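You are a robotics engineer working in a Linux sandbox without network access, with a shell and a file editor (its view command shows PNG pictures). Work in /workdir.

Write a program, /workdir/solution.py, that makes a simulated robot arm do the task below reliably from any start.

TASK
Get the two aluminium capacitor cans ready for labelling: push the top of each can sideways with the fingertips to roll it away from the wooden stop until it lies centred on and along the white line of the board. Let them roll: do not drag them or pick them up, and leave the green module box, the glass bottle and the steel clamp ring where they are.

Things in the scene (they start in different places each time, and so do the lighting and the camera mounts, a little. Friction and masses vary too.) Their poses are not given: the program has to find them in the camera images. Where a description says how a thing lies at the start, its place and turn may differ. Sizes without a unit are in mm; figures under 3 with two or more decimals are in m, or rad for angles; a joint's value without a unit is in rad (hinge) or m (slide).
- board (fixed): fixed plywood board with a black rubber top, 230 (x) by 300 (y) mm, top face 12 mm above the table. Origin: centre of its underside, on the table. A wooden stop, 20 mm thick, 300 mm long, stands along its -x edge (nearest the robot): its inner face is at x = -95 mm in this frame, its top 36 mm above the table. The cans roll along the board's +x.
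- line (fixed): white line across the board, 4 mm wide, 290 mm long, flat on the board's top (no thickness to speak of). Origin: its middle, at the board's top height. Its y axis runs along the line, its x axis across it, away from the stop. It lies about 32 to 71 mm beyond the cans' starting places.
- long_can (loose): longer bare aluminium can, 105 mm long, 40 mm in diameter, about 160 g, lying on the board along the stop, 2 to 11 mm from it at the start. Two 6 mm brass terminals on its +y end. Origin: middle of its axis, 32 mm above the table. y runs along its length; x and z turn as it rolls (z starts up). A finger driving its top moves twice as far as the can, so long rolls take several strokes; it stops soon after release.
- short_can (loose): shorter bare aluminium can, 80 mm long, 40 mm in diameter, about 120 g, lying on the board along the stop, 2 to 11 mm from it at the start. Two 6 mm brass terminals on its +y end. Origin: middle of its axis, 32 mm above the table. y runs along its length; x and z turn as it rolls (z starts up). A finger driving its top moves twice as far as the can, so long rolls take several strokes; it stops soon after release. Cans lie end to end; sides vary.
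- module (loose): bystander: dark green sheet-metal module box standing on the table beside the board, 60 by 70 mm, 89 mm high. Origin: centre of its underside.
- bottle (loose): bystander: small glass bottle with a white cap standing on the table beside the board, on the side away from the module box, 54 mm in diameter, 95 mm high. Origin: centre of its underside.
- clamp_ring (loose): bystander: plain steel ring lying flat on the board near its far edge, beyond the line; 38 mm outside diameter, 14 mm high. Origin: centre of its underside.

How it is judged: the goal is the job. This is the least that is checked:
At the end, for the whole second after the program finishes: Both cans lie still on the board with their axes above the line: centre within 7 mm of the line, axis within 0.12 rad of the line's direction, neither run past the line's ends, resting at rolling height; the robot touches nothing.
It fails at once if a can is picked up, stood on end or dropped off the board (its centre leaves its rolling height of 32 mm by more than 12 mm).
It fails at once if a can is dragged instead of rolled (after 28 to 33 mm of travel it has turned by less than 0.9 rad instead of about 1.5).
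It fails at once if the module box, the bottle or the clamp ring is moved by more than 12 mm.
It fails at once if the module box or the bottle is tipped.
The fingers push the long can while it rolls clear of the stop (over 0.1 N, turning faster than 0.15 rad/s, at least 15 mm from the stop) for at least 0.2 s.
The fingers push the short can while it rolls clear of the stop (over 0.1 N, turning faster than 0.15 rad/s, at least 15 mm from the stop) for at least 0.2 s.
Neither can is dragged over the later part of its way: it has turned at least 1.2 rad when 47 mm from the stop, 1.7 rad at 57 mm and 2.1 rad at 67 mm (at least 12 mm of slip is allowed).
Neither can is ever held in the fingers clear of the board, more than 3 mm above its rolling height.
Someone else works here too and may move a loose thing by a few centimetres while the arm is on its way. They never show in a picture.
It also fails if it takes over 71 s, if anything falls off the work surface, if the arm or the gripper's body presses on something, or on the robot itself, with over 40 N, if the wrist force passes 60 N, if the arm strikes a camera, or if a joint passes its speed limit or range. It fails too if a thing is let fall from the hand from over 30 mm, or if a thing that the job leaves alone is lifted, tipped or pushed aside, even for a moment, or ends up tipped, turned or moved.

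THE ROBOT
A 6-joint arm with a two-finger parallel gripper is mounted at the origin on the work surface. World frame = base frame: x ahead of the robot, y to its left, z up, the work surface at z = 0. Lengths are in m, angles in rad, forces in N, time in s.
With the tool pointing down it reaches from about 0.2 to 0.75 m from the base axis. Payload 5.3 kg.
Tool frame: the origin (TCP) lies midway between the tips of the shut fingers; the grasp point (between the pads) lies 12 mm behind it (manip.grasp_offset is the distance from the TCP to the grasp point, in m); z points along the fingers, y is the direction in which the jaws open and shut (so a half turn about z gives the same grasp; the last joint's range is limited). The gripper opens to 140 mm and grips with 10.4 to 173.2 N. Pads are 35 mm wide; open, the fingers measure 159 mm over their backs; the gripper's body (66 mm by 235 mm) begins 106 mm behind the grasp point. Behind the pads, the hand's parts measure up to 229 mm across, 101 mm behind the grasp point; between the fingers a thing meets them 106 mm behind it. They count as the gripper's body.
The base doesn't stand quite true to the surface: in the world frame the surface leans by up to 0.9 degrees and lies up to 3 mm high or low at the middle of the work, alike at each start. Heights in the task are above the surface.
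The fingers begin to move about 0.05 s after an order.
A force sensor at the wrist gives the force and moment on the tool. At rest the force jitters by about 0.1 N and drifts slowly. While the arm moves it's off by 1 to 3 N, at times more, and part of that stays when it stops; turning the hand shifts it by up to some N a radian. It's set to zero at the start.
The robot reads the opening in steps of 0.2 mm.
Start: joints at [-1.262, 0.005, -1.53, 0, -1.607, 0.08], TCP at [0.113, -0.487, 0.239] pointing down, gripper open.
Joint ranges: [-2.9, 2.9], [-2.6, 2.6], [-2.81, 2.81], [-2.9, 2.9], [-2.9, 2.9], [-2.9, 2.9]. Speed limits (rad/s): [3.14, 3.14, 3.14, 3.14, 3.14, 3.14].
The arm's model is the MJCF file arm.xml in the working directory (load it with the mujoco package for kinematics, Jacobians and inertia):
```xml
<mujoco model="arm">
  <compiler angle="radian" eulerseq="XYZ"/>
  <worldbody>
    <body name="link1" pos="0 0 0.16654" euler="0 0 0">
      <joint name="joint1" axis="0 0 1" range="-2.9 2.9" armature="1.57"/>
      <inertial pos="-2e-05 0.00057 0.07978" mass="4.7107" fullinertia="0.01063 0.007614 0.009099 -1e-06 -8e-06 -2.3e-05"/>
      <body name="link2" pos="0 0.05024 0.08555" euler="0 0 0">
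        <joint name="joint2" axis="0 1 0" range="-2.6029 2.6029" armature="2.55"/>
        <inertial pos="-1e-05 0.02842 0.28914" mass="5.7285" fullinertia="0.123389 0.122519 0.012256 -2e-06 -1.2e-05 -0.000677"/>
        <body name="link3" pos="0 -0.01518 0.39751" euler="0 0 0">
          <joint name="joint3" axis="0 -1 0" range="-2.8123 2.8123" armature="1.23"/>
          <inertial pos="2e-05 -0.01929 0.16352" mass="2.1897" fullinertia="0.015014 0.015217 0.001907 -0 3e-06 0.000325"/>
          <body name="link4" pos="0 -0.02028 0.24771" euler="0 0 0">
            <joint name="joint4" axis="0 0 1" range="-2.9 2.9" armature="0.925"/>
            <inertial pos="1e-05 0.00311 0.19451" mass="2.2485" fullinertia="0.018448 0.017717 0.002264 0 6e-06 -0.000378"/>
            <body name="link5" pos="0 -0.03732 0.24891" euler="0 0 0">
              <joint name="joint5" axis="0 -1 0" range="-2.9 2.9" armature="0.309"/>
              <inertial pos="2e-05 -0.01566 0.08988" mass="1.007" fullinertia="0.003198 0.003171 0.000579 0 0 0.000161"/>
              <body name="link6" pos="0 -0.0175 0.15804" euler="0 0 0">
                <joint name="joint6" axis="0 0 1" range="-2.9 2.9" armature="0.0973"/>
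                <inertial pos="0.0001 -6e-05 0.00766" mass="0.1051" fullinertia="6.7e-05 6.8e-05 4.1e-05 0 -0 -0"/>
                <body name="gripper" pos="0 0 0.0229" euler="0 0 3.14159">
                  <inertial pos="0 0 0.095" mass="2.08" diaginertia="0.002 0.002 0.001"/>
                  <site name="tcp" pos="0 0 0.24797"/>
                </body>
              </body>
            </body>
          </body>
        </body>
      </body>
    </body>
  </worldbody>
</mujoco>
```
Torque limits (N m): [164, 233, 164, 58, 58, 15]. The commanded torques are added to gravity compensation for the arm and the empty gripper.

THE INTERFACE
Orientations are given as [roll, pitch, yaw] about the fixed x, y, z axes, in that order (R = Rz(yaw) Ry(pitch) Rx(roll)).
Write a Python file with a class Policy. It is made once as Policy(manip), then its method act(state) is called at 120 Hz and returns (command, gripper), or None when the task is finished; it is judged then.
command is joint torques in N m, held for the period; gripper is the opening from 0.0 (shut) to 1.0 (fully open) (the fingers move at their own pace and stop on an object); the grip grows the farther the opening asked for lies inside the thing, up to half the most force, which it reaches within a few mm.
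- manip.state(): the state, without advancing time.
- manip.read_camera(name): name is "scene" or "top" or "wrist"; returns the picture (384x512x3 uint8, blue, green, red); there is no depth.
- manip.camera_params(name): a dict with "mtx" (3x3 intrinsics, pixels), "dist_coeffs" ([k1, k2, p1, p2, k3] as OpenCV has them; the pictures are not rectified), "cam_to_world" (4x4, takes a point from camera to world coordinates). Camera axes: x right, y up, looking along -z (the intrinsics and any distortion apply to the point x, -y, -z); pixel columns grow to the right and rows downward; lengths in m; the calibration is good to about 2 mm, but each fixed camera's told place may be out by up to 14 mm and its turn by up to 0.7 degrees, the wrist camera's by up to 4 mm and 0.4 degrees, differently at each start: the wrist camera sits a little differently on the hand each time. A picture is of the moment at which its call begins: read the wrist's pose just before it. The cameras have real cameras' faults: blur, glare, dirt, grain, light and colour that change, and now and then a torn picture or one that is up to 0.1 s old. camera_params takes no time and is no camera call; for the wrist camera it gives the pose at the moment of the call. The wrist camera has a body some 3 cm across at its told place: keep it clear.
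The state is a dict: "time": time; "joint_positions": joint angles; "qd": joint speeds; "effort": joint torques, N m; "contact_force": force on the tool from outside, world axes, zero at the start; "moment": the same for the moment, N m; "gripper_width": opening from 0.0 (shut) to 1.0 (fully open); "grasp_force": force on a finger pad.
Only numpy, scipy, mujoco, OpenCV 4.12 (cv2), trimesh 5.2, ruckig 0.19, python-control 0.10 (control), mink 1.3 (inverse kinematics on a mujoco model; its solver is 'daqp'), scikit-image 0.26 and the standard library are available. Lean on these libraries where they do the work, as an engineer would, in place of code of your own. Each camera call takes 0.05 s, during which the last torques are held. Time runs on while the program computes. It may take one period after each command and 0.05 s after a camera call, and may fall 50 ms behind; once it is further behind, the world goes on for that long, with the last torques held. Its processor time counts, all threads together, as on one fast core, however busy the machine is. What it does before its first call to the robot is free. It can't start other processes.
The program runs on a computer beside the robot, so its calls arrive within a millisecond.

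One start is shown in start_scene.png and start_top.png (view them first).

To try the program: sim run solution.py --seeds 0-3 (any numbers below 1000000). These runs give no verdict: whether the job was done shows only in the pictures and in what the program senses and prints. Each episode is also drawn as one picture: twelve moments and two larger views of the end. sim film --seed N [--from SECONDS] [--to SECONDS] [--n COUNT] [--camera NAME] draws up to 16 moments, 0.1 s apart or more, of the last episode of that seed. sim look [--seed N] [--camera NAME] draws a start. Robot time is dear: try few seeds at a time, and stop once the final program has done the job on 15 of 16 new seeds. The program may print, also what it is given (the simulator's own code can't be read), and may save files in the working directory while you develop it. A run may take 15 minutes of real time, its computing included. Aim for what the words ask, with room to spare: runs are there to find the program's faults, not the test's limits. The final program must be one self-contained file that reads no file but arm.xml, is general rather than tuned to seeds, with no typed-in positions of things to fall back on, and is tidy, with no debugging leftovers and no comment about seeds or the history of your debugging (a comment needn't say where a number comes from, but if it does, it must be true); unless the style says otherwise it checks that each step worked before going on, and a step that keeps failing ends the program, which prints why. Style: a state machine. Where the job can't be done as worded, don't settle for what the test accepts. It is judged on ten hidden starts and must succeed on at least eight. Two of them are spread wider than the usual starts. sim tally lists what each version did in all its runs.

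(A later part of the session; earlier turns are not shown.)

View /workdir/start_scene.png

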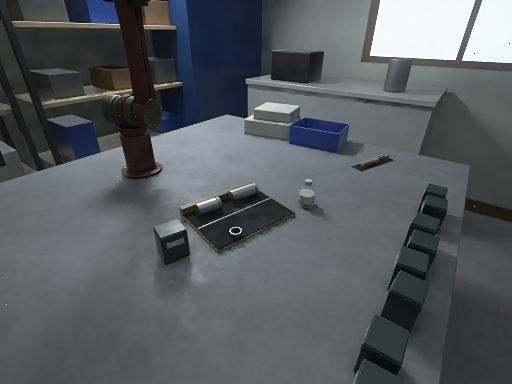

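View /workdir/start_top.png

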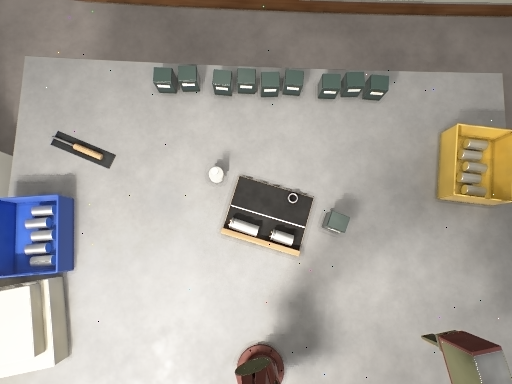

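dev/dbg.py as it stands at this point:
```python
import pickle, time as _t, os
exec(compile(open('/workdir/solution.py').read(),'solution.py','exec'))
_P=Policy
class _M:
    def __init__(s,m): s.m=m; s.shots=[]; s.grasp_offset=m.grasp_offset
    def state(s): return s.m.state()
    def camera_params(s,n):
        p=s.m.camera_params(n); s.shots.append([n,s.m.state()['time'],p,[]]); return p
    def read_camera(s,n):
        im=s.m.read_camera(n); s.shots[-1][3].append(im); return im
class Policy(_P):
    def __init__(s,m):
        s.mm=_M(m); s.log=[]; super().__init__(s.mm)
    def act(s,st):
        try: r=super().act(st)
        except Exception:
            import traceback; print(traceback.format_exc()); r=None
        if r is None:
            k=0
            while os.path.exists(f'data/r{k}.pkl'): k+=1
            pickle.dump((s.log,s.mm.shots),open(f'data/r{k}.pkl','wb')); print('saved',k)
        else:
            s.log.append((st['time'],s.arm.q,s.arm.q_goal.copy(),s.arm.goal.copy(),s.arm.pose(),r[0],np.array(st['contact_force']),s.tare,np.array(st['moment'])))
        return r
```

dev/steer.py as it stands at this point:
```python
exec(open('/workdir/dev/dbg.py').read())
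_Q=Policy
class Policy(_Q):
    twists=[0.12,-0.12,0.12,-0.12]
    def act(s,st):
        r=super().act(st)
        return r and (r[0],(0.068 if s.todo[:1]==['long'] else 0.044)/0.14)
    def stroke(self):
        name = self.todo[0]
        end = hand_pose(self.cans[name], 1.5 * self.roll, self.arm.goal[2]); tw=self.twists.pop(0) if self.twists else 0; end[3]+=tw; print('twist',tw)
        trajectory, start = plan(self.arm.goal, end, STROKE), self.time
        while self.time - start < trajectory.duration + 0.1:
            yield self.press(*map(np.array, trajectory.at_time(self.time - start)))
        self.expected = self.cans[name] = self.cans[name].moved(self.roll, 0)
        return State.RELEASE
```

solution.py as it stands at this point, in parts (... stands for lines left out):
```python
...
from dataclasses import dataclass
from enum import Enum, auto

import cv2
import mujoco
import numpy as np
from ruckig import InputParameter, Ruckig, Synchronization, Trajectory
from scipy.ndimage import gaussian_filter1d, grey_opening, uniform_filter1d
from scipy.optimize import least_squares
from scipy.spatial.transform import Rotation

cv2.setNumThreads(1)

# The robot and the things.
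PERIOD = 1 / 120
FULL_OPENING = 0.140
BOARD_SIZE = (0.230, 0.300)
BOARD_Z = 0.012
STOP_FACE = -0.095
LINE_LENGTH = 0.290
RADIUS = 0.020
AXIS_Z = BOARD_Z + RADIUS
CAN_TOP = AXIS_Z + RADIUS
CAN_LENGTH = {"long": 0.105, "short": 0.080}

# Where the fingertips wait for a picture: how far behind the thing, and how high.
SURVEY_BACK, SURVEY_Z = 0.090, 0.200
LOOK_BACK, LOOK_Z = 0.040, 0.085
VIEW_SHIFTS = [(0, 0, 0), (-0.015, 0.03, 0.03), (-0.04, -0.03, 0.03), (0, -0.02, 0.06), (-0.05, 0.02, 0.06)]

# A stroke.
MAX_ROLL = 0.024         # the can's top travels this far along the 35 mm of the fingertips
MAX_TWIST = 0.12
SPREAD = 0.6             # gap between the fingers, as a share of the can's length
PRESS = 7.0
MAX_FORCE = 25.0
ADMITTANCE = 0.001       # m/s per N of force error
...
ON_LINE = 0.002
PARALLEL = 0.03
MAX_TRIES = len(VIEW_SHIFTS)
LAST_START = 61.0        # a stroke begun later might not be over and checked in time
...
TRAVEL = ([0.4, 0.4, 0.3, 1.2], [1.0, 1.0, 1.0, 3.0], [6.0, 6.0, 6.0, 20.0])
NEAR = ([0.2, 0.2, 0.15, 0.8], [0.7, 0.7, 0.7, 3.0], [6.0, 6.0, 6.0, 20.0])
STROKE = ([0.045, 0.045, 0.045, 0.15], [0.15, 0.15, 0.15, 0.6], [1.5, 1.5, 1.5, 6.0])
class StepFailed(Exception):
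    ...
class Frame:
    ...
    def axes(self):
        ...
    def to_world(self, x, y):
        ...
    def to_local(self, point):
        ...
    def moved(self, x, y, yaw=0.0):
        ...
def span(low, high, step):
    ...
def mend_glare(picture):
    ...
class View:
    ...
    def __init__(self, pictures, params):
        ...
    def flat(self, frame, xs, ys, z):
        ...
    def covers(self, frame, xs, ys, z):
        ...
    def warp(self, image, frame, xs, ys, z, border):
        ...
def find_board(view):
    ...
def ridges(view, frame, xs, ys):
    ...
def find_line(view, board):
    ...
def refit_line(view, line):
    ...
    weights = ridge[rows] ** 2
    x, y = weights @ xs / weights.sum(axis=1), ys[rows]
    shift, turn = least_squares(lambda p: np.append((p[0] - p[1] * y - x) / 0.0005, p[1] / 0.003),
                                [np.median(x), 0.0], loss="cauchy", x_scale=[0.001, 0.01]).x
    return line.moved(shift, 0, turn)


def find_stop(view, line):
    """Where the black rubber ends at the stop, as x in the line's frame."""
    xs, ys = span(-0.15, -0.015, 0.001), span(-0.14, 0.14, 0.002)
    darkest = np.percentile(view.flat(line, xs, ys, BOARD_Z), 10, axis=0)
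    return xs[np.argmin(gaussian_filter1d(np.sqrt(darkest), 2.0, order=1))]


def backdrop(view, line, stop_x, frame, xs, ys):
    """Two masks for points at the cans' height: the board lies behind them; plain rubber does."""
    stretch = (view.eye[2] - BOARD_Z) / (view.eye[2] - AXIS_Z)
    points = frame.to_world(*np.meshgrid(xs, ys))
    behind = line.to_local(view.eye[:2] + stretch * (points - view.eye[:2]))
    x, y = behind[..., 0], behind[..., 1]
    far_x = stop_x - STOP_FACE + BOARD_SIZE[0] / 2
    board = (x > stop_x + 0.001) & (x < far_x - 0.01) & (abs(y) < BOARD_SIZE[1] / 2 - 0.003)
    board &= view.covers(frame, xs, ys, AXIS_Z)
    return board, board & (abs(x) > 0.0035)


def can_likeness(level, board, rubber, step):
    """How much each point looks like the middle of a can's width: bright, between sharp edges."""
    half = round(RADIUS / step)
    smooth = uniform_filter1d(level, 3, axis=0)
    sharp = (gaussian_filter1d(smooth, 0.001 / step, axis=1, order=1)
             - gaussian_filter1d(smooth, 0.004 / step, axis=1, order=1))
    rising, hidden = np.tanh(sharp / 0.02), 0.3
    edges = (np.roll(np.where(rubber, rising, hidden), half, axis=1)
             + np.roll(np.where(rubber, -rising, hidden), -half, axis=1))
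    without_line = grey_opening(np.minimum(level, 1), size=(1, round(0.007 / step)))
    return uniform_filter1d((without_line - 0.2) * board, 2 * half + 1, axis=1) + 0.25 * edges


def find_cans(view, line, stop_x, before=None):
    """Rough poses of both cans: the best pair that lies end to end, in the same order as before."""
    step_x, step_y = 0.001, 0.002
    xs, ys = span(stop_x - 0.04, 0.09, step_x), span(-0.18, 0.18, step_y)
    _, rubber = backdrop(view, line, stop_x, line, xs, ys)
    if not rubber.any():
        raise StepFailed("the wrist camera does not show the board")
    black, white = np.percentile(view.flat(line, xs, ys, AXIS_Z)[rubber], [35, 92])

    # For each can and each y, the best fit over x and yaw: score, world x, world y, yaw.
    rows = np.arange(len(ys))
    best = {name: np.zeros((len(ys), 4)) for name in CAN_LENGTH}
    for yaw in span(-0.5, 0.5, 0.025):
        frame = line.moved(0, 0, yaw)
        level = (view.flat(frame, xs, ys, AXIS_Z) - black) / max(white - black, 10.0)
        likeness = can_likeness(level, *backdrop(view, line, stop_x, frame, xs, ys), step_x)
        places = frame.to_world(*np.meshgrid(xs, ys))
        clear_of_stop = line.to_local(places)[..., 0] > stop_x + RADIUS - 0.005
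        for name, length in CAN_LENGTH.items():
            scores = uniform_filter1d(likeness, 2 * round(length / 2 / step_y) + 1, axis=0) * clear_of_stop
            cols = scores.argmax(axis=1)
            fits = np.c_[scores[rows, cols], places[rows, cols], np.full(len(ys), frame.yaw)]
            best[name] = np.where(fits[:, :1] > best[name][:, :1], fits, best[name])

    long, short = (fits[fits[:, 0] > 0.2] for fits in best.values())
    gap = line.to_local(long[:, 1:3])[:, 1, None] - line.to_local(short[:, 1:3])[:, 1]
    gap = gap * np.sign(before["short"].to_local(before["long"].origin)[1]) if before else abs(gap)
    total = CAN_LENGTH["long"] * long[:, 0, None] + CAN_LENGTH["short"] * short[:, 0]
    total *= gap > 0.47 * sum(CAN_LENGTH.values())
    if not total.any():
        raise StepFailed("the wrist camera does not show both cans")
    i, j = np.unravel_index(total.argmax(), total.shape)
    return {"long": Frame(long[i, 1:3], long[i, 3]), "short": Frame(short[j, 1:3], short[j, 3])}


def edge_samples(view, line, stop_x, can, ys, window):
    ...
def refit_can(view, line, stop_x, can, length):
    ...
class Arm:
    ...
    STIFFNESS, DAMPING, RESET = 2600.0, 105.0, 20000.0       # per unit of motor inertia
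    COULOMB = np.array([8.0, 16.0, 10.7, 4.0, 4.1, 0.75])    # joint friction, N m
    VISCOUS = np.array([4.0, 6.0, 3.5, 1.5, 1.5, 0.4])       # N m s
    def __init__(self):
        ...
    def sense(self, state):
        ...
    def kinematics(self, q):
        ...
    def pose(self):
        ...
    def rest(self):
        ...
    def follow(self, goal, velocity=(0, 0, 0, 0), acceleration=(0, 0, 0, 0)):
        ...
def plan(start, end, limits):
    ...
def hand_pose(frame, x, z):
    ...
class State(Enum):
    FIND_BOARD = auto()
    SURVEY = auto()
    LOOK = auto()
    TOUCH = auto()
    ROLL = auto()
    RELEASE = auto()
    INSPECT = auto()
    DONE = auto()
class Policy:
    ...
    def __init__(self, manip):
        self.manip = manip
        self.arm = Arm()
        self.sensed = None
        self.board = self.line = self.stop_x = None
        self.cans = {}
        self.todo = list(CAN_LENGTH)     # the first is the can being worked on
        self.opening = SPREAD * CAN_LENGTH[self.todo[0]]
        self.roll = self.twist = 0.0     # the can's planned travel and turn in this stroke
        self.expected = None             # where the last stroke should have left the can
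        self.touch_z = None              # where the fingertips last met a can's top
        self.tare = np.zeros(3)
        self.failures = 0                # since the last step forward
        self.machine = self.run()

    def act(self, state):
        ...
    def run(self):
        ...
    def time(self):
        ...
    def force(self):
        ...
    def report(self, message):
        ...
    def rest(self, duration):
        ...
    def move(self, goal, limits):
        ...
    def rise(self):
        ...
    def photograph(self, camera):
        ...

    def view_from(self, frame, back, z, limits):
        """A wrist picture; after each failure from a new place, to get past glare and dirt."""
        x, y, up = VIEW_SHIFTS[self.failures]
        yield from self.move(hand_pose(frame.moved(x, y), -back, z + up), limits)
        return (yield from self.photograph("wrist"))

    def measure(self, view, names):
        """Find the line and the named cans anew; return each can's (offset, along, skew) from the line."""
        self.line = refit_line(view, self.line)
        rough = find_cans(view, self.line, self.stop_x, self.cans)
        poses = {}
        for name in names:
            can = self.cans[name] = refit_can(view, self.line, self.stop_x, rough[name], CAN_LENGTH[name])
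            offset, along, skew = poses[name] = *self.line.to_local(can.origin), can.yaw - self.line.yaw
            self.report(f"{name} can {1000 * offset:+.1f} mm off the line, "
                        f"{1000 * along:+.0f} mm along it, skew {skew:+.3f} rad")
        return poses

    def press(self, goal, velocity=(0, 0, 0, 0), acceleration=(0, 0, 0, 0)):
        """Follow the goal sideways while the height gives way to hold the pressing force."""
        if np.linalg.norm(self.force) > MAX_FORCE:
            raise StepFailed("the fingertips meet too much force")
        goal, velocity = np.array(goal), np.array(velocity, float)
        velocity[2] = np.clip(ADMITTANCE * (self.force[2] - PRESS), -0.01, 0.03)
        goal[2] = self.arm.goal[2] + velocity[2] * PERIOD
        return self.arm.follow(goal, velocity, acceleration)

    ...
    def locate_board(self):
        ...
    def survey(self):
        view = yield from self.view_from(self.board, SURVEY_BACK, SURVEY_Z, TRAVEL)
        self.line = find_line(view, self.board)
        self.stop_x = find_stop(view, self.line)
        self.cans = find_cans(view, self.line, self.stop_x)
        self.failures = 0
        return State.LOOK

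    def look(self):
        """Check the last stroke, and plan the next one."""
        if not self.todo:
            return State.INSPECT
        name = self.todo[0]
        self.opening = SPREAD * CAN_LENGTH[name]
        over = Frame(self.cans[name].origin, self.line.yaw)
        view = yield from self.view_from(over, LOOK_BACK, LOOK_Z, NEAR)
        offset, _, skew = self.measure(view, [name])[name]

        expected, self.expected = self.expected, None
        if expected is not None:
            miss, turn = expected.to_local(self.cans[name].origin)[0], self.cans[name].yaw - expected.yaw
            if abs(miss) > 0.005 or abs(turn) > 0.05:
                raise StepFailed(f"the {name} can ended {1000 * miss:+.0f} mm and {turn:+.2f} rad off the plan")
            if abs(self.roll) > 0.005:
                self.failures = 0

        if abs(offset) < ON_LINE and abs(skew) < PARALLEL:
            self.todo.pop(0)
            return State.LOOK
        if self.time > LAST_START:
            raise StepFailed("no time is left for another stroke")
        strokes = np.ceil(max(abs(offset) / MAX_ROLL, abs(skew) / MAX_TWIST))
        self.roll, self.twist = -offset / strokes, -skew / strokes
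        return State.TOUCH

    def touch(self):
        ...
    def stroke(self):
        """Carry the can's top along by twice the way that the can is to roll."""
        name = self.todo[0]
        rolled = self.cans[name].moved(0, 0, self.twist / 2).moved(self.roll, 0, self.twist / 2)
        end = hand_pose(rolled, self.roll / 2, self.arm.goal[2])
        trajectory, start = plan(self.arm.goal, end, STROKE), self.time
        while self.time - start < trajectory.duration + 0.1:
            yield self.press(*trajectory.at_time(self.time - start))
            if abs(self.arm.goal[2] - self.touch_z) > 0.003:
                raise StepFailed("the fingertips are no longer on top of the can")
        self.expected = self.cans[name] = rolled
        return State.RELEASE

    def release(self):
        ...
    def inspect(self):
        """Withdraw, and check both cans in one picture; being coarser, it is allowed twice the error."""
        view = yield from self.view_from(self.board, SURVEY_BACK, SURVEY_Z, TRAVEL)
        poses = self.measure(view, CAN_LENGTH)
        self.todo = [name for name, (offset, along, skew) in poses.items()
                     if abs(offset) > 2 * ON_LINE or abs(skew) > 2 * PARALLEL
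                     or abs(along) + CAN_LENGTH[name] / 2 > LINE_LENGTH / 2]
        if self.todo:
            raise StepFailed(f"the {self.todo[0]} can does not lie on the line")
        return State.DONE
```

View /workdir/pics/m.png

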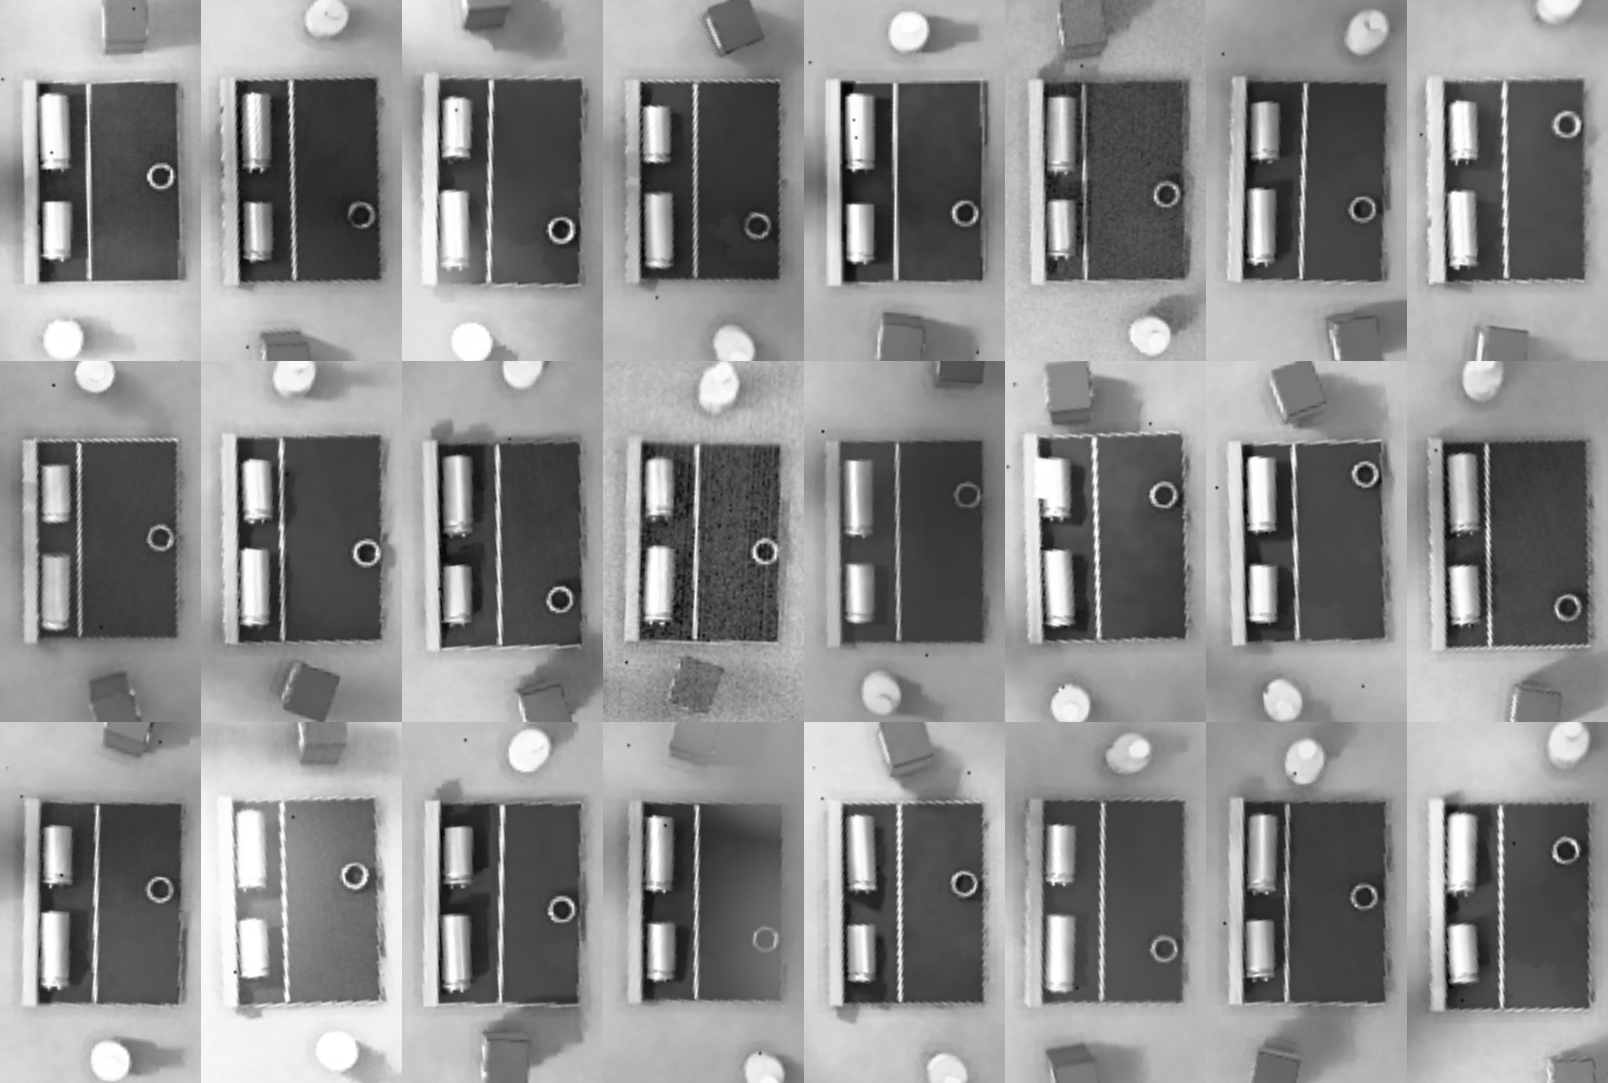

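```bash
cd /workdir; python - <<'EOF'
import sys; sys.path.insert(0,'.')
from solution import *
import pickle
out=[]
for r in (3,7):
    sh=pickle.load(open(f'data/r{r}.pkl','rb'))[1]
    v=View(sh[5][3],sh[5][2]); out.append(np.hstack([sh[5][3][0],cv2.cvtColor(np.uint8(v.grey),cv2.COLOR_GRAY2BGR)]))
cv2.imwrite('pics/m.png',cv2.resize(np.vstack(out),None,fx=1.6,fy=1.6,interpolation=cv2.INTER_CUBIC))
EOF
```

View /workdir/pics/m.png

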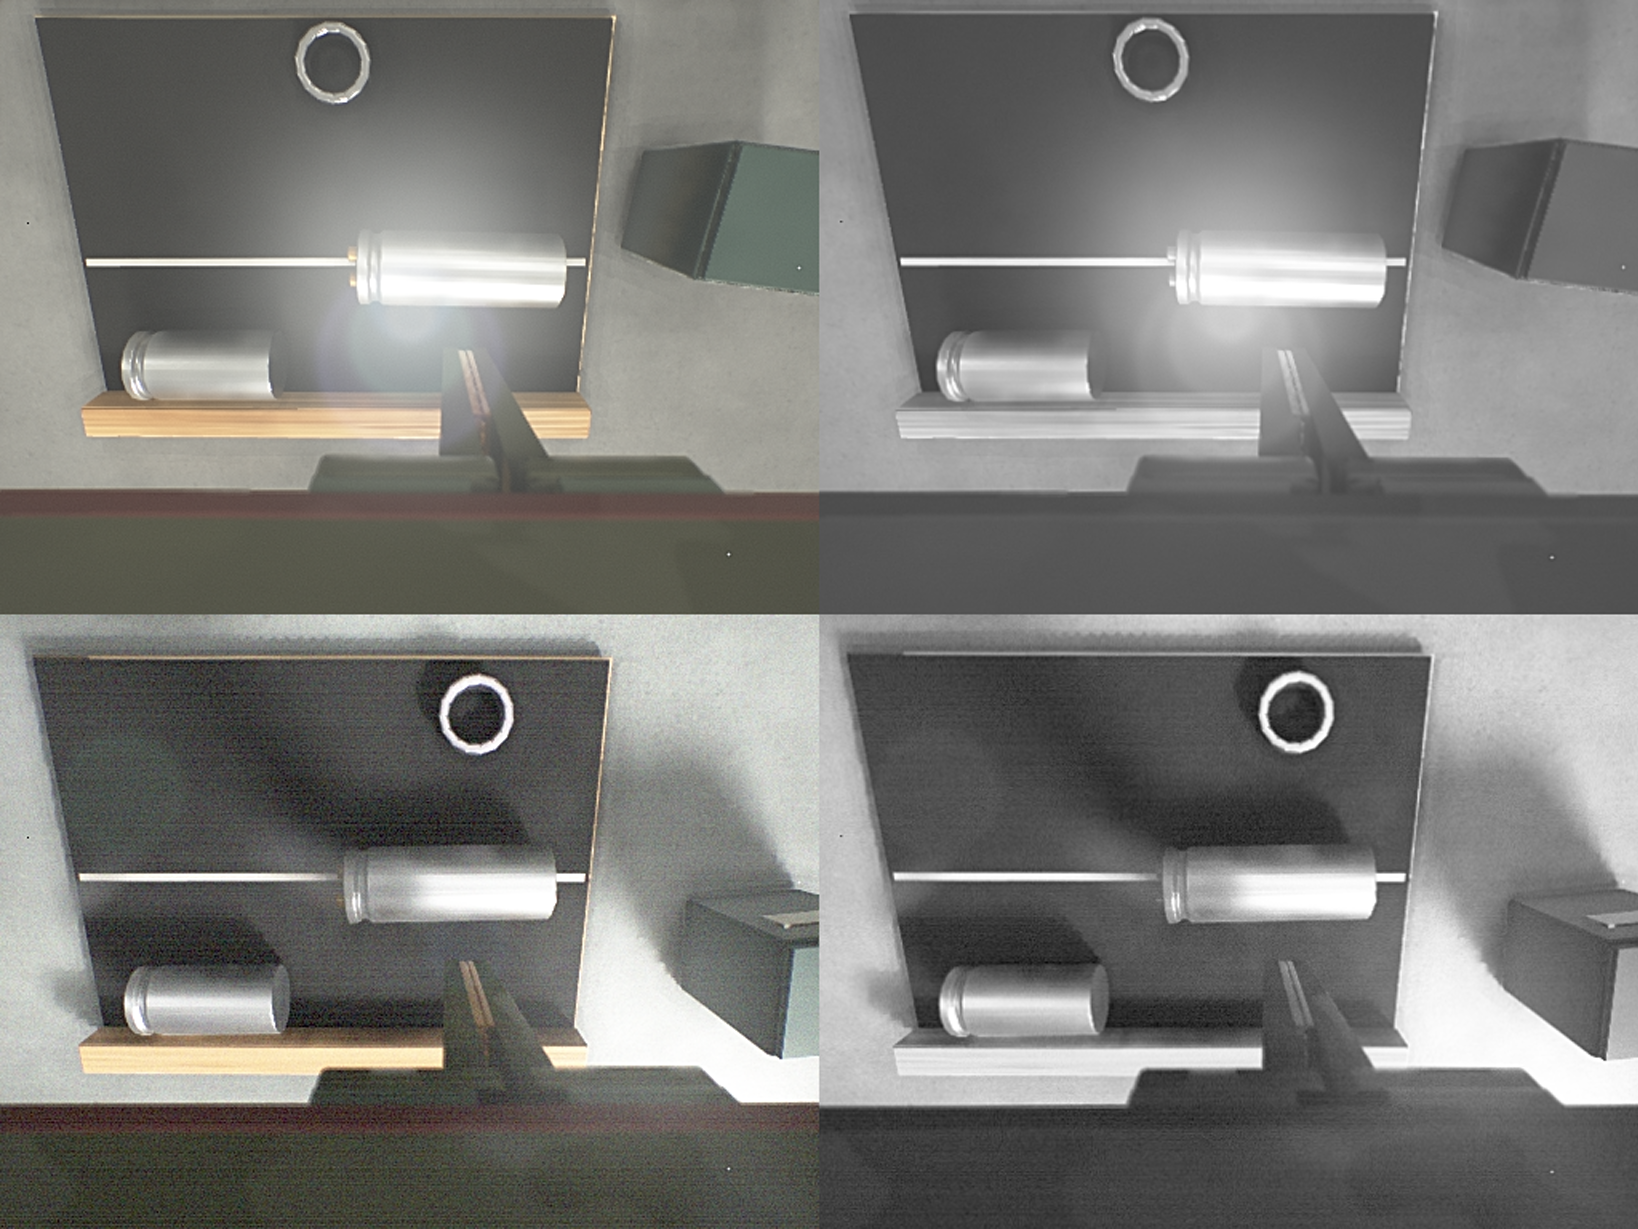

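```bash
cd /workdir; cat > dev/stress.py <<'EOF'
import sys,pickle,os
os.environ['OMP_NUM_THREADS']='1'; os.environ['OPENBLAS_NUM_THREADS']='1'
import numpy as np, cv2
from multiprocessing import Pool
def load(reps):
    src=open('solution.py').read()
    for a,b in reps:
        assert a in src,a; src=src.replace(a,b)
    import types; m=types.ModuleType('m'); sys.modules['m']=m; exec(src,m.__dict__); return m
def degrade(ims,rng):
    Y,X=np.mgrid[:384,:512]; g=lambda s:np.exp(-((X-rng.uniform(200,380))**2+(Y-rng.uniform(120,220))**2)/2/s**2)[...,None]
    fl=g(rng.uniform(25,70))*rng.uniform(0,110)*(rng.random()<.6); d=g(rng.uniform(8,25))*rng.uniform(0,.8)*(rng.random()<.6)
    gain=np.exp(rng.uniform(-.6,.35)); sg=rng.uniform(.3,1.3); ns=rng.uniform(0,9)
    return [np.uint8(np.clip(cv2.GaussianBlur((i*(1-d)+70*d+fl)*gain,(0,0),sg)+rng.normal(0,ns,(384,512,1)),0,255)) for i in ims]
def job(a):
    r,reps=a; B=load([]); S=load(reps); rng=np.random.default_rng(r); res=[]
    sh=pickle.load(open(f'data/r{r}.pkl','rb'))[1]
    b=B.find_board(B.View(sh[0][3],sh[0][2])); v=B.View(sh[1][3],sh[1][2]); l=B.find_line(v,b); s=B.find_stop(v,l); cs=B.find_cans(v,l,s)
    for k in range(4):
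        w=S.View(degrade(sh[1][3],rng),sh[1][2])
        try:
            l2=S.find_line(w,b); s2=S.find_stop(w,l2); c2=S.find_cans(w,l2,s2)
            res.append(('survey',r,1,max(np.linalg.norm(c2[n].origin-cs[n].origin) for n in cs)/4,abs(s2-s)*5+abs(l2.yaw-l.yaw),))
        except S.StepFailed: res.append(('survey',r,1,np.nan,np.nan))
    for i in range(2,len(sh)):
        v=B.View(sh[i][3],sh[i][2]); l=B.refit_line(v,l); c=B.find_cans(v,l,s,cs)
        n=min(c,key=lambda n:abs(c[n].to_local(v.eye[:2])[1])); t=B.refit_can(v,l,s,c[n],B.CAN_LENGTH[n])
        for k in range(3):
            w=S.View(degrade(sh[i][3],rng),sh[i][2])
            try:
                l2=S.refit_line(w,l); e=S.refit_can(w,l2,s,S.find_cans(w,l2,s,cs)[n],B.CAN_LENGTH[n])
                res.append(('look',r,i,abs(l2.to_local(e.origin)[0]-l.to_local(t.origin)[0]),abs(e.yaw-l2.yaw-t.yaw+l.yaw),abs(t.to_local(e.origin)[1])))
            except S.StepFailed: res.append(('look',r,i,np.nan,np.nan,np.nan))
    return res
def test(name,reps,runs=(0,2,3,4,5,6,7,8,9,10)):
    with Pool(4) as p: R=sum(p.map(job,[(r,reps) for r in runs]),[])
    for kind in ('survey','look'):
        A=np.array([x[3:] for x in R if x[0]==kind]); 
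        print(name,kind,len(A),'fail',np.isnan(A[:,0]).sum(),'>2mm',(A[:,0]>.002).sum(),'>4mm',(A[:,0]>.004).sum(),'yaw>.03',(A[:,1]>.03).sum(),'p95',np.nanpercentile(A,95,axis=0).round(4),'max',np.nanmax(A,0).round(4),flush=True)
    print('   ',[(x[0][0],x[1],x[2],np.round(x[3:],3).tolist()) for x in R if not (x[3]<.002 and x[4]<.03)])
if __name__=='__main__':
    st=("stop_x + RADIUS - 0.005","stop_x + RADIUS")
    test('base',[])
    test('stop+bias',[st,("without_line - 0.2","without_line - 0.1")])
    test('stop+bias+edge',[st,("without_line - 0.2","without_line - 0.1"),("0.25 * edges","0.4 * edges")])
EOF
time python dev/stress.py
```

```text
base survey 40 fail 0 >2mm 1 >4mm 1 yaw>.03 4 p95 [0.0005 0.0604] max [0.0404 0.2353]
base look 216 fail 0 >2mm 2 >4mm 1 yaw>.03 1 p95 [0.0003 0.0077 0.0026] max [0.02   0.2074 0.0131]
    [('s', 0, 1, [0.0, 0.06]), ('s', 0, 1, [0.001, 0.065]), ('l', 0, 4, [0.02, 0.019, 0.002]), ('s', 10, 1, [0.0, 0.03]), ('s', 10, 1, [0.04, 0.235]), ('l', 10, 6, [0.003, 0.207, 0.002])]
stop+bias survey 40 fail 0 >2mm 3 >4mm 2 yaw>.03 4 p95 [0.0058 0.0604] max [0.0404 0.2353]
stop+bias look 216 fail 0 >2mm 2 >4mm 1 yaw>.03 1 p95 [0.0003 0.0077 0.0026] max [0.02   0.2074 0.0131]
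    [('s', 0, 1, [0.004, 0.06]), ('s', 0, 1, [0.04, 0.065]), ('l', 0, 4, [0.02, 0.019, 0.002]), ('s', 10, 1, [0.0, 0.03]), ('s', 10, 1, [0.04, 0.235]), ('l', 10, 6, [0.003, 0.207, 0.002])]
stop+bias+edge survey 40 fail 0 >2mm 3 >4mm 3 yaw>.03 4 p95 [0.017  0.0604] max [0.0424 0.2353]
stop+bias+edge look 216 fail 0 >2mm 6 >4mm 5 yaw>.03 4 p95 [0.0006 0.0108 0.004 ] max [0.02   0.2029 0.0295]
    [('s', 0, 1, [0.042, 0.06]), ('s', 0, 1, [0.016, 0.065]), ('l', 0, 4, [0.02, 0.019, 0.002]), ('l', 3, 4, [0.001, 0.053, 0.03]), ('l', 4, 3, [0.012, 0.023, 0.002]), ('l', 4, 6, [0.01, 0.012, 0.001]), ('l', 4, 6, [0.009, 0.036, 0.001]), ('l', 4, 6, [0.011, 0.035, 0.0]), ('s', 10, 1, [0.0, 0.03]), ('s', 10, 1, [0.042, 0.235]), ('l', 10, 6, [0.004, 0.203, 0.001])]

real	3m37.149s
user	11m41.677s
sys	0m23.308s
```

```bash
cd /workdir; cat > dev/stop.py <<'EOF'
import sys; sys.path.insert(0,'dev')
from stress import *
B=load([]); from scipy.ndimage import gaussian_filter1d as gf
def new(view,line):
    xs, ys = B.span(-0.15, -0.04, 0.001), B.span(-0.14, 0.14, 0.002)
    grey=view.flat(line, xs, ys, B.BOARD_Z)
    return xs[np.argmin(gf(np.log(np.percentile(grey, 20, axis=0)+20), 2.0, order=1))]
def new2(view,line):
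    xs, ys = B.span(-0.15, -0.04, 0.001), B.span(-0.14, 0.14, 0.002)
    grey=np.log(view.flat(line, xs, ys, B.BOARD_Z)+20)
    return xs[np.argmin(np.percentile(gf(gf(grey,2,axis=0), 2.0, axis=1,order=1),60,axis=0))]
def new3(view,line):
    xs, ys = B.span(-0.15, -0.04, 0.001), B.span(-0.14, 0.14, 0.002)
    grey=np.log(view.flat(line, xs, ys, B.BOARD_Z)+20)
    s=gf(grey, 2.0, axis=1,order=1)
    return xs[np.argmin(np.mean(s,axis=0)+gf(np.percentile(grey, 15, axis=0), 2.0, order=1))]
for r in (0,2,3,4,5,6,7,8,9):
    rng=np.random.default_rng(r); sh=pickle.load(open(f'data/r{r}.pkl','rb'))[1]
    b=B.find_board(B.View(sh[0][3],sh[0][2])); v=B.View(sh[1][3],sh[1][2]); l=B.find_line(v,b)
    F=(B.find_stop,new,new2,new3); s=np.array([f(v,l) for f in F]); E=[]
    for k in range(50):
        w=B.View(degrade(sh[1][3],rng),sh[1][2]); E.append([f(w,l) for f in F]-s)
    print(r,(s*1e3).round(),'bad',(abs(np.array(E))>.006).sum(0),'max',(abs(np.array(E)).max(0)*1e3).round())
EOF
python dev/stop.py
```

```text
0 [-90. -45. -90. -90.] bad [32 16 39 47] max [45. 44. 48. 46.]
2 [-77. -77. -77. -77.] bad [0 0 0 0] max [1. 1. 2. 2.]
3 [-89. -82. -89. -89.] bad [ 3 46  0  0] max [8. 7. 1. 1.]
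4 [-69. -69. -69. -69.] bad [1 7 0 0] max [6. 7. 1. 1.]
5 [-65. -65. -71. -71.] bad [25 10  0  5] max [6. 6. 2. 6.]
6 [-81. -81. -87. -82.] bad [10  5  0  0] max [6. 6. 5. 5.]
7 [-102. -102. -102. -102.] bad [0 0 1 0] max [ 1.  1. 49.  1.]
8 [-72. -72. -78. -72.] bad [12  0  0  0] max [48.  6.  5.  6.]
9 [-97. -97. -97. -97.] bad [0 2 5 2] max [ 1. 48. 49. 48.]
```

```bash
cd /workdir; python - <<'EOF'
s=open('solution.py').read()
def rep(a,b):
    global s
    assert a in s,a
    s=s.replace(a,b)
a=s.index("def find_stop("); b=s.index("def backdrop(")
s=s[:a]+'''def find_stop(view, line):
    """Where the black rubber begins at the stop, as x in the line's frame; its far edge confirms it."""
    step = 0.001
    xs, ys = span(-0.15, RUBBER_DEPTH - 0.02, step), span(-0.14, 0.14, 0.002)
    darkest = np.percentile(view.flat(line, xs, ys, BOARD_Z), 10, axis=0)
    slope = gaussian_filter1d(np.sqrt(darkest), 0.002 / step, order=1)
    depth = round(RUBBER_DEPTH / step)
    far_edge = maximum_filter1d(slope, round(0.015 / step))[depth:]
    return xs[np.argmax(far_edge - slope[:-depth])]


'''+s[b:]
rep("grey_opening, uniform","grey_opening, maximum_filter1d, uniform")
rep("STOP_FACE = -0.095\n","STOP_FACE = -0.095\nRUBBER_DEPTH = BOARD_SIZE[0] / 2 - STOP_FACE\n")
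rep("    far_x = stop_x - STOP_FACE + BOARD_SIZE[0] / 2\n","")
rep("(x < far_x - 0.01)","(x < stop_x + RUBBER_DEPTH - 0.01)")
rep("stop_x + RADIUS - 0.005","stop_x + RADIUS - 0.002")
rep("SURVEY_BACK, SURVEY_Z = 0.090, 0.200","SURVEY_BACK, SURVEY_Z = 0.060, 0.220")
rep('''        self.roll = self.twist = 0.0     # the can's planned travel and turn in this stroke
        self.expected = None             # where the last stroke should have left the can
''','''        self.roll = self.twist = 0.0     # the can's planned travel and turn in this stroke
        self.stroked = False             # a stroke is done but not yet checked
''')
a=s.index("    def measure("); b=s.index("    def press(")
s=s[:a]+'''    def relation(self, name):
        """A can's offset from the line, its place along the line, and its skew."""
        can = self.cans[name]
        return np.append(self.line.to_local(can.origin), can.yaw - self.line.yaw)

    def measure(self, view, names):
        """Find the line and the named cans anew."""
        self.line = refit_line(view, self.line)
        rough = find_cans(view, self.line, self.stop_x, self.cans)
        for name in names:
            self.cans[name] = refit_can(view, self.line, self.stop_x, rough[name], CAN_LENGTH[name])
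            offset, along, skew = self.relation(name)
            self.report(f"{name} can {1000 * offset:+.1f} mm off the line, "
                        f"{1000 * along:+.0f} mm along it, skew {skew:+.3f} rad")

    def on_line(self, name, slack=1.0):
        offset, _, skew = self.relation(name)
        return abs(offset) < slack * ON_LINE and abs(skew) < slack * PARALLEL

'''+s[b:]
rep('''        self.cans = find_cans(view, self.line, self.stop_x)
        self.failures = 0
''','''        self.cans = {}
        self.measure(view, CAN_LENGTH)
        self.failures = 0
''')
a=s.index("        offset, _, skew = self.measure(view, [name])[name]"); b=s.index("        if self.time > LAST_START:\n            raise")
s=s[:a]+'''        expected = self.relation(name)
        self.measure(view, [name])
        offset, _, skew = self.relation(name)

        # Nothing is touched on the word of one picture: it must agree with the last one and the stroke since.
        miss, turn = offset - expected[0], skew - expected[2]
        stroked, self.stroked = self.stroked, False
        allowed = np.clip(0.6 * abs(self.roll), ON_LINE, 0.005) if stroked else 0.005
        if abs(miss) > allowed or abs(turn) > 0.05:
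            raise StepFailed(f"the {name} can is {1000 * miss:+.0f} mm and {turn:+.2f} rad from where it should be")
        if stroked:
            self.failures = 0

        if self.on_line(name):
            self.todo.pop(0)
            return State.LOOK
'''+s[b:]
rep("        self.expected = self.cans[name] = rolled\n","        self.cans[name], self.stroked = rolled, True\n")
a=s.index("        poses = self.measure(view, CAN_LENGTH)")
s=s[:a]+'''        self.measure(view, CAN_LENGTH)
        self.todo = [name for name in CAN_LENGTH if not self.on_line(name, slack=2.0)]
        if self.todo:
            raise StepFailed(f"the {self.todo[0]} can does not lie on the line")
        for name, length in CAN_LENGTH.items():
            if abs(self.relation(name)[1]) + length / 2 > LINE_LENGTH / 2:
                raise StepFailed(f"the {name} can runs past the end of the line")
        return State.DONE
'''
open('solution.py','w').write(s)
EOF
sed -i 's/F=(B.find_stop,new,new2,new3)/F=(B.find_stop,)/' dev/stop.py; python dev/stop.py
cat > dev/fault.py <<'EOF'
exec(open('/workdir/dev/dbg.py').read())
_Q=Policy
class Policy(_Q):
    n=0
    def touch(s):
        s.n+=1; name=s.todo[0]
        if s.n==1: print('INJECT can is 30 mm further than believed'); s.cans[name]=s.cans[name].moved(-0.03,0)
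        if s.n==2: print('INJECT 0.12 twist'); s.twist=0.12
        if s.n==3: print('INJECT can is 25 mm nearer than believed'); s.cans[name]=s.cans[name].moved(0.025,0)
        if name=='short' and abs(s.relation(name)[0]+s.roll)<0.001:
            s.k=getattr(s,'k',0)+1
            if s.k==1: print('INJECT overshoot'); s.roll+=0.006
            if s.k==2: print('INJECT skew on the line'); s.twist+=0.1
        return (yield from super().touch())
EOF
sim run dev/fault.py --seeds 3; sim run dev/dbg.py --seeds 0
```

```text
0 [-90.] bad [19] max [12.]
2 [-77.] bad [0] max [1.]
3 [-89.] bad [3] max [8.]
4 [-69.] bad [1] max [6.]
5 [-65.] bad [25] max [6.]
6 [-81.] bad [10] max [6.]
7 [-102.] bad [0] max [1.]
8 [-72.] bad [0] max [6.]
9 [-97.] bad [0] max [1.]
seed 3: ran (53.92 s, 1.52 s of it while the program computed)
  peaks (forces smoothed over 0.04 s; joint_speed as a share of its limit): {'wrist_N': 9.85, 'joint_speed': 0.42}
  printed:
      2.3 s: long can -37.6 mm off the line, -72 mm along it, skew +0.008 rad
      2.3 s: short can -36.5 mm off the line, +69 mm along it, skew +0.023 rad
      4.0 s: long can -38.1 mm off the line, -70 mm along it, skew +0.001 rad
    INJECT can is 30 mm further than believed
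      7.2 s: TOUCH failed: there is no can under the fingertips
      8.8 s: long can -38.2 mm off the line, -70 mm along it, skew +0.001 rad
      8.8 s: LOOK failed: the long can is +30 mm and +0.00 rad from where it should be
     10.0 s: long can -38.3 mm off the line, -70 mm along it, skew +0.001 rad
    INJECT 0.12 twist
     15.6 s: long can -19.9 mm off the line, -67 mm along it, skew +0.118 rad
    INJECT can is 25 mm nearer than believed
     18.6 s: ROLL failed: the fingertips are no longer on top of the can
     20.3 s: long can -5.5 mm off the line, -67 mm along it, skew +0.119 rad
     20.3 s: LOOK failed: the long can is -10 mm and +0.00 rad from where it should be
     21.5 s: long can -5.7 mm off the line, -67 mm along it, skew +0.119 rad
     27.0 s: long can -0.7 mm off the line, -66 mm along it, skew +0.039 rad
     31.1 s: long can -0.8 mm off the line, -66 mm along it, skew +0.005 rad
     32.6 s: short can -36.5 mm off the line, +67 mm along it, skew +0.024 rad
     37.3 s: short can -19.0 mm off the line, +68 mm along it, skew +0.019 rad
    INJECT overshoot
     42.2 s: short can +6.1 mm off the line, +68 mm along it, skew -0.005 rad
    INJECT skew on the line
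     46.5 s: short can -0.1 mm off the line, +66 mm along it, skew +0.099 rad
     50.9 s: short can -0.1 mm off the line, +68 mm along it, skew +0.006 rad
     52.2 s: long can -0.3 mm off the line, -68 mm along it, skew +0.002 rad
     52.2 s: short can +0.0 mm off the line, +70 mm along it, skew +0.010 rad
     52.2 s: both cans lie on the line
    saved 11
seed 3 drawn, picture: /workdir/pics/film_13_3.png
1 run
seed 0: ran (41.22 s, 1.57 s of it while the program computed)
  peaks (forces smoothed over 0.04 s; joint_speed as a share of its limit): {'wrist_N': 9.34, 'joint_speed': 0.42}
  printed:
      2.1 s: long can -60.1 mm off the line, -75 mm along it, skew -0.031 rad
      2.1 s: short can -61.9 mm off the line, +76 mm along it, skew -0.013 rad
      4.0 s: long can -60.6 mm off the line, -73 mm along it, skew -0.028 rad
      9.2 s: long can -40.4 mm off the line, -73 mm along it, skew -0.024 rad
     13.9 s: long can -21.9 mm off the line, -71 mm along it, skew -0.013 rad
     18.6 s: long can +1.1 mm off the line, -74 mm along it, skew -0.004 rad
     20.3 s: short can -62.1 mm off the line, +72 mm along it, skew -0.021 rad
     24.9 s: short can -41.9 mm off the line, +72 mm along it, skew -0.014 rad
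     29.5 s: short can -23.3 mm off the line, +70 mm along it, skew -0.009 rad
     34.3 s: short can +2.5 mm off the line, +72 mm along it, skew -0.009 rad
     38.1 s: short can -0.4 mm off the line, +72 mm along it, skew -0.000 rad
     39.5 s: long can +1.6 mm off the line, -76 mm along it, skew -0.005 rad
     39.5 s: short can -0.0 mm off the line, +74 mm along it, skew -0.006 rad
     39.5 s: both cans lie on the line
    saved 12
seed 0 drawn, picture: /workdir/pics/film_14_0.png
1 run
```

```bash
cd /workdir; python - <<'EOF'
s=open('solution.py').read()
s=s.replace('''LOOK_BACK, LOOK_Z = 0.040, 0.085
VIEW_SHIFTS''','''LOOK_BACK, LOOK_Z = 0.040, 0.085
# How that place shifts (x, y, z) with the number of failures.
VIEW_SHIFTS''')
s=s.replace('''        # Nothing is touched on the word of one picture: it must agree with the last one and the stroke since.
''','''        # Before anything is touched, this look must agree with the last one and any stroke since.
''')
s=s.replace('''the {name} can is {1000 * miss:+.0f} mm and {turn:+.2f} rad from where it should be")''','''the {name} can is {1000 * miss:+.0f} mm and {turn:+.2f} rad out of place")''')
open('solution.py','w').write(s)
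EOF
awk 'length>110{print FILENAME": "FNR}' solution.py; grep -n -i -E "debug|seed" solution.py; python -m pyflakes solution.py 2>&1 | head -3; sim run solution.py --seeds 100-107 | tee data/a.txt
```

```text
seed 100: ran (37.89 s, 1.32 s of it while the program computed)
  peaks (forces smoothed over 0.04 s; joint_speed as a share of its limit): {'wrist_N': 8.75, 'joint_speed': 0.42}
  printed:
      2.4 s: long can -66.3 mm off the line, -70 mm along it, skew -0.002 rad
      2.4 s: short can -66.3 mm off the line, +70 mm along it, skew +0.005 rad
      4.2 s: long can -66.7 mm off the line, -68 mm along it, skew -0.009 rad
      9.6 s: long can -44.8 mm off the line, -69 mm along it, skew -0.010 rad
     14.3 s: long can -23.2 mm off the line, -69 mm along it, skew -0.012 rad
     19.1 s: long can +0.3 mm off the line, -68 mm along it, skew -0.001 rad
     20.7 s: short can -66.5 mm off the line, +68 mm along it, skew -0.002 rad
     25.5 s: short can -45.0 mm off the line, +68 mm along it, skew +0.001 rad
     30.1 s: short can -23.5 mm off the line, +66 mm along it, skew +0.006 rad
     35.0 s: short can +0.3 mm off the line, +66 mm along it, skew -0.003 rad
     36.3 s: long can +0.2 mm off the line, -72 mm along it, skew +0.002 rad
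     36.3 s: short can +0.2 mm off the line, +68 mm along it, skew -0.003 rad
     36.3 s: both cans lie on the line
seed 101: ran (28.3 s, 0.97 s of it while the program computed)
  peaks (forces smoothed over 0.04 s; joint_speed as a share of its limit): {'wrist_N': 10.03, 'joint_speed': 0.41}
  printed:
      2.4 s: long can -44.6 mm off the line, -74 mm along it, skew +0.007 rad
      2.4 s: short can -42.2 mm off the line, +72 mm along it, skew +0.007 rad
      4.1 s: long can -45.0 mm off the line, -70 mm along it, skew +0.011 rad
      9.4 s: long can -23.2 mm off the line, -76 mm along it, skew +0.007 rad
     14.2 s: long can +0.4 mm off the line, -70 mm along it, skew +0.007 rad
     15.7 s: short can -42.3 mm off the line, +68 mm along it, skew +0.007 rad
     20.5 s: short can -22.6 mm off the line, +70 mm along it, skew +0.002 rad
     25.4 s: short can +1.4 mm off the line, +70 mm along it, skew +0.001 rad
     26.7 s: long can +0.4 mm off the line, -74 mm along it, skew +0.004 rad
     26.7 s: short can +1.3 mm off the line, +72 mm along it, skew +0.008 rad
     26.7 s: both cans lie on the line
seed 102: ran (25.3 s, 0.95 s of it while the program computed)
  peaks (forces smoothed over 0.04 s; joint_speed as a share of its limit): {'wrist_N': 10.94, 'joint_speed': 0.41}
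  printed:
      2.3 s: long can -54.2 mm off the line, +68 mm along it, skew +0.031 rad
      2.3 s: short can -56.3 mm off the line, -73 mm along it, skew +0.022 rad
      4.0 s: long can -54.6 mm off the line, +68 mm along it, skew -0.007 rad
      9.1 s: long can -36.7 mm off the line, +68 mm along it, skew -0.008 rad
     13.6 s: long can -16.1 mm off the line, +62 mm along it, skew +0.072 rad
     13.6 s: LOOK failed: the long can is +2 mm and +0.08 rad out of place
     14.6 s: long can -14.1 mm off the line, +50 mm along it, skew -0.029 rad
     14.6 s: LOOK failed: the long can is +2 mm and -0.10 rad out of place
     15.9 s: long can -18.6 mm off the line, +68 mm along it, skew -0.001 rad
     21.4 s: long can -15.4 mm off the line, +48 mm along it, skew -0.010 rad
     21.4 s: LOOK failed: the long can is -15 mm and -0.01 rad out of place
     22.5 s: long can -0.4 mm off the line, +70 mm along it, skew -0.005 rad
     22.5 s: LOOK failed: the long can is +15 mm and +0.01 rad out of place
     23.7 s: long can -14.7 mm off the line, +64 mm along it, skew -0.015 rad
     23.7 s: LOOK failed: the long can is -14 mm and -0.01 rad out of place
     24.0 s: giving up: the long can is -14 mm and -0.01 rad out of place
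seed 103: ran (37.56 s, 1.12 s of it while the program computed)
  peaks (forces smoothed over 0.04 s; joint_speed as a share of its limit): {'wrist_N': 8.46, 'joint_speed': 0.27}
  printed:
      2.3 s: long can -62.4 mm off the line, +70 mm along it, skew +0.017 rad
      2.3 s: short can -63.8 mm off the line, -68 mm along it, skew -0.031 rad
      4.0 s: long can -62.4 mm off the line, +70 mm along it, skew +0.013 rad
      9.4 s: long can -41.8 mm off the line, +71 mm along it, skew +0.013 rad
     14.1 s: long can -22.8 mm off the line, +72 mm along it, skew +0.011 rad
     18.9 s: long can +1.9 mm off the line, +70 mm along it, skew +0.005 rad
     20.5 s: short can -63.8 mm off the line, -66 mm along it, skew -0.022 rad
     25.2 s: short can -42.9 mm off the line, -67 mm along it, skew -0.025 rad
     29.9 s: short can -22.1 mm off the line, -69 mm along it, skew -0.027 rad
     34.7 s: short can +0.5 mm off the line, -68 mm along it, skew -0.020 rad
     36.0 s: long can +1.9 mm off the line, +70 mm along it, skew +0.004 rad
     36.0 s: short can +0.4 mm off the line, -70 mm along it, skew -0.020 rad
     36.0 s: both cans lie on the line
seed 104: ran (28.3 s, 0.91 s of it while the program computed)
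  peaks (forces smoothed over 0.04 s; joint_speed as a share of its limit): {'wrist_N': 8.81, 'joint_speed': 0.42}
  printed:
      2.3 s: long can -45.9 mm off the line, -70 mm along it, skew +0.002 rad
      2.3 s: short can -46.4 mm off the line, +74 mm along it, skew -0.002 rad
      4.0 s: long can -46.0 mm off the line, -68 mm along it, skew +0.003 rad
      9.5 s: long can -23.7 mm off the line, -72 mm along it, skew +0.002 rad
     14.3 s: long can -0.1 mm off the line, -66 mm along it, skew +0.003 rad
     15.8 s: short can -46.6 mm off the line, +72 mm along it, skew +0.003 rad
     20.6 s: short can -23.6 mm off the line, +73 mm along it, skew +0.002 rad
     25.4 s: short can +0.0 mm off the line, +74 mm along it, skew -0.000 rad
     26.7 s: long can +0.3 mm off the line, -70 mm along it, skew +0.003 rad
     26.7 s: short can +0.1 mm off the line, +74 mm along it, skew -0.001 rad
     26.7 s: both cans lie on the line
seed 105: ran (35.81 s, 1.25 s of it while the program computed)
  peaks (forces smoothed over 0.04 s; joint_speed as a share of its limit): {'wrist_N': 10.71, 'joint_speed': 0.42}
  printed:
      2.7 s: long can -47.3 mm off the line, +69 mm along it, skew +0.013 rad
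      2.7 s: short can -49.4 mm off the line, -76 mm along it, skew -0.005 rad
      4.3 s: long can -47.4 mm off the line, +66 mm along it, skew +0.014 rad
      9.8 s: long can -23.9 mm off the line, +64 mm along it, skew +0.009 rad
     14.6 s: long can +0.0 mm off the line, +70 mm along it, skew +0.002 rad
     16.2 s: short can -49.6 mm off the line, -71 mm along it, skew -0.001 rad
     20.7 s: short can -33.3 mm off the line, -70 mm along it, skew -0.000 rad
     25.2 s: short can -29.2 mm off the line, -74 mm along it, skew -0.037 rad
     25.2 s: LOOK failed: the short can is -13 mm and -0.04 rad out of place
     26.2 s: short can -17.1 mm off the line, -74 mm along it, skew -0.001 rad
     26.2 s: LOOK failed: the short can is +12 mm and +0.04 rad out of place
     27.4 s: short can -16.9 mm off the line, -70 mm along it, skew -0.001 rad
     32.9 s: short can -0.2 mm off the line, -70 mm along it, skew +0.002 rad
     34.3 s: long can +0.2 mm off the line, +70 mm along it, skew -0.001 rad
     34.3 s: short can -0.1 mm off the line, -74 mm along it, skew -0.002 rad
     34.3 s: both cans lie on the line
seed 106: ran (37.63 s, 1.08 s of it while the program computed)
  peaks (forces smoothed over 0.04 s; joint_speed as a share of its limit): {'wrist_N': 9.55, 'joint_speed': 0.32}
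  printed:
      2.1 s: long can -65.0 mm off the line, -74 mm along it, skew -0.018 rad
      2.1 s: short can -67.7 mm off the line, +70 mm along it, skew +0.002 rad
      3.8 s: long can -65.3 mm off the line, -74 mm along it, skew -0.023 rad
      9.2 s: long can -43.7 mm off the line, -73 mm along it, skew -0.019 rad
     13.9 s: long can -22.7 mm off the line, -72 mm along it, skew -0.012 rad
     18.7 s: long can +0.7 mm off the line, -76 mm along it, skew -0.002 rad
     20.3 s: short can -68.4 mm off the line, +63 mm along it, skew -0.029 rad
     25.1 s: short can -46.2 mm off the line, +63 mm along it, skew -0.015 rad
     29.9 s: short can -23.5 mm off the line, +67 mm along it, skew -0.011 rad
     34.7 s: short can +0.1 mm off the line, +64 mm along it, skew -0.002 rad
     36.1 s: long can +1.0 mm off the line, -74 mm along it, skew +0.001 rad
     36.1 s: short can +0.4 mm off the line, +68 mm along it, skew -0.000 rad
     36.1 s: both cans lie on the line
seed 107: ran (36.63 s, 1.04 s of it while the program computed)
  peaks (forces smoothed over 0.04 s; joint_speed as a share of its limit): {'wrist_N': 9.17, 'joint_speed': 0.42}
  printed:
      2.5 s: long can -53.2 mm off the line, -75 mm along it, skew -0.015 rad
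      2.5 s: short can -52.7 mm off the line, +73 mm along it, skew +0.039 rad
      4.2 s: long can -53.2 mm off the line, -73 mm along it, skew -0.015 rad
      9.3 s: long can -35.8 mm off the line, -73 mm along it, skew -0.018 rad
     13.9 s: long can -18.7 mm off the line, -76 mm along it, skew -0.016 rad
     18.5 s: long can +0.4 mm off the line, -72 mm along it, skew -0.008 rad
     20.0 s: short can -52.4 mm off the line, +71 mm along it, skew +0.028 rad
     24.7 s: short can -35.6 mm off the line, +72 mm along it, skew +0.015 rad
     29.2 s: short can -18.4 mm off the line, +70 mm along it, skew +0.021 rad
     33.7 s: short can +0.1 mm off the line, +72 mm along it, skew -0.005 rad
     35.0 s: long can +0.7 mm off the line, -74 mm along it, skew -0.009 rad
     35.0 s: short can +0.5 mm off the line, +74 mm along it, skew -0.003 rad
     35.0 s: both cans lie on the line
seed 100 drawn, picture: /workdir/pics/film_22_100.png
seed 101 drawn, picture: /workdir/pics/film_22_101.png
seed 102 drawn, picture: /workdir/pics/film_22_102.png
seed 103 drawn, picture: /workdir/pics/film_22_103.png
seed 104 drawn, picture: /workdir/pics/film_22_104.png
seed 105 drawn, picture: /workdir/pics/film_22_105.png
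seed 106 drawn, picture: /workdir/pics/film_22_106.png
seed 107 drawn, picture: /workdir/pics/film_22_107.png
8 run
```

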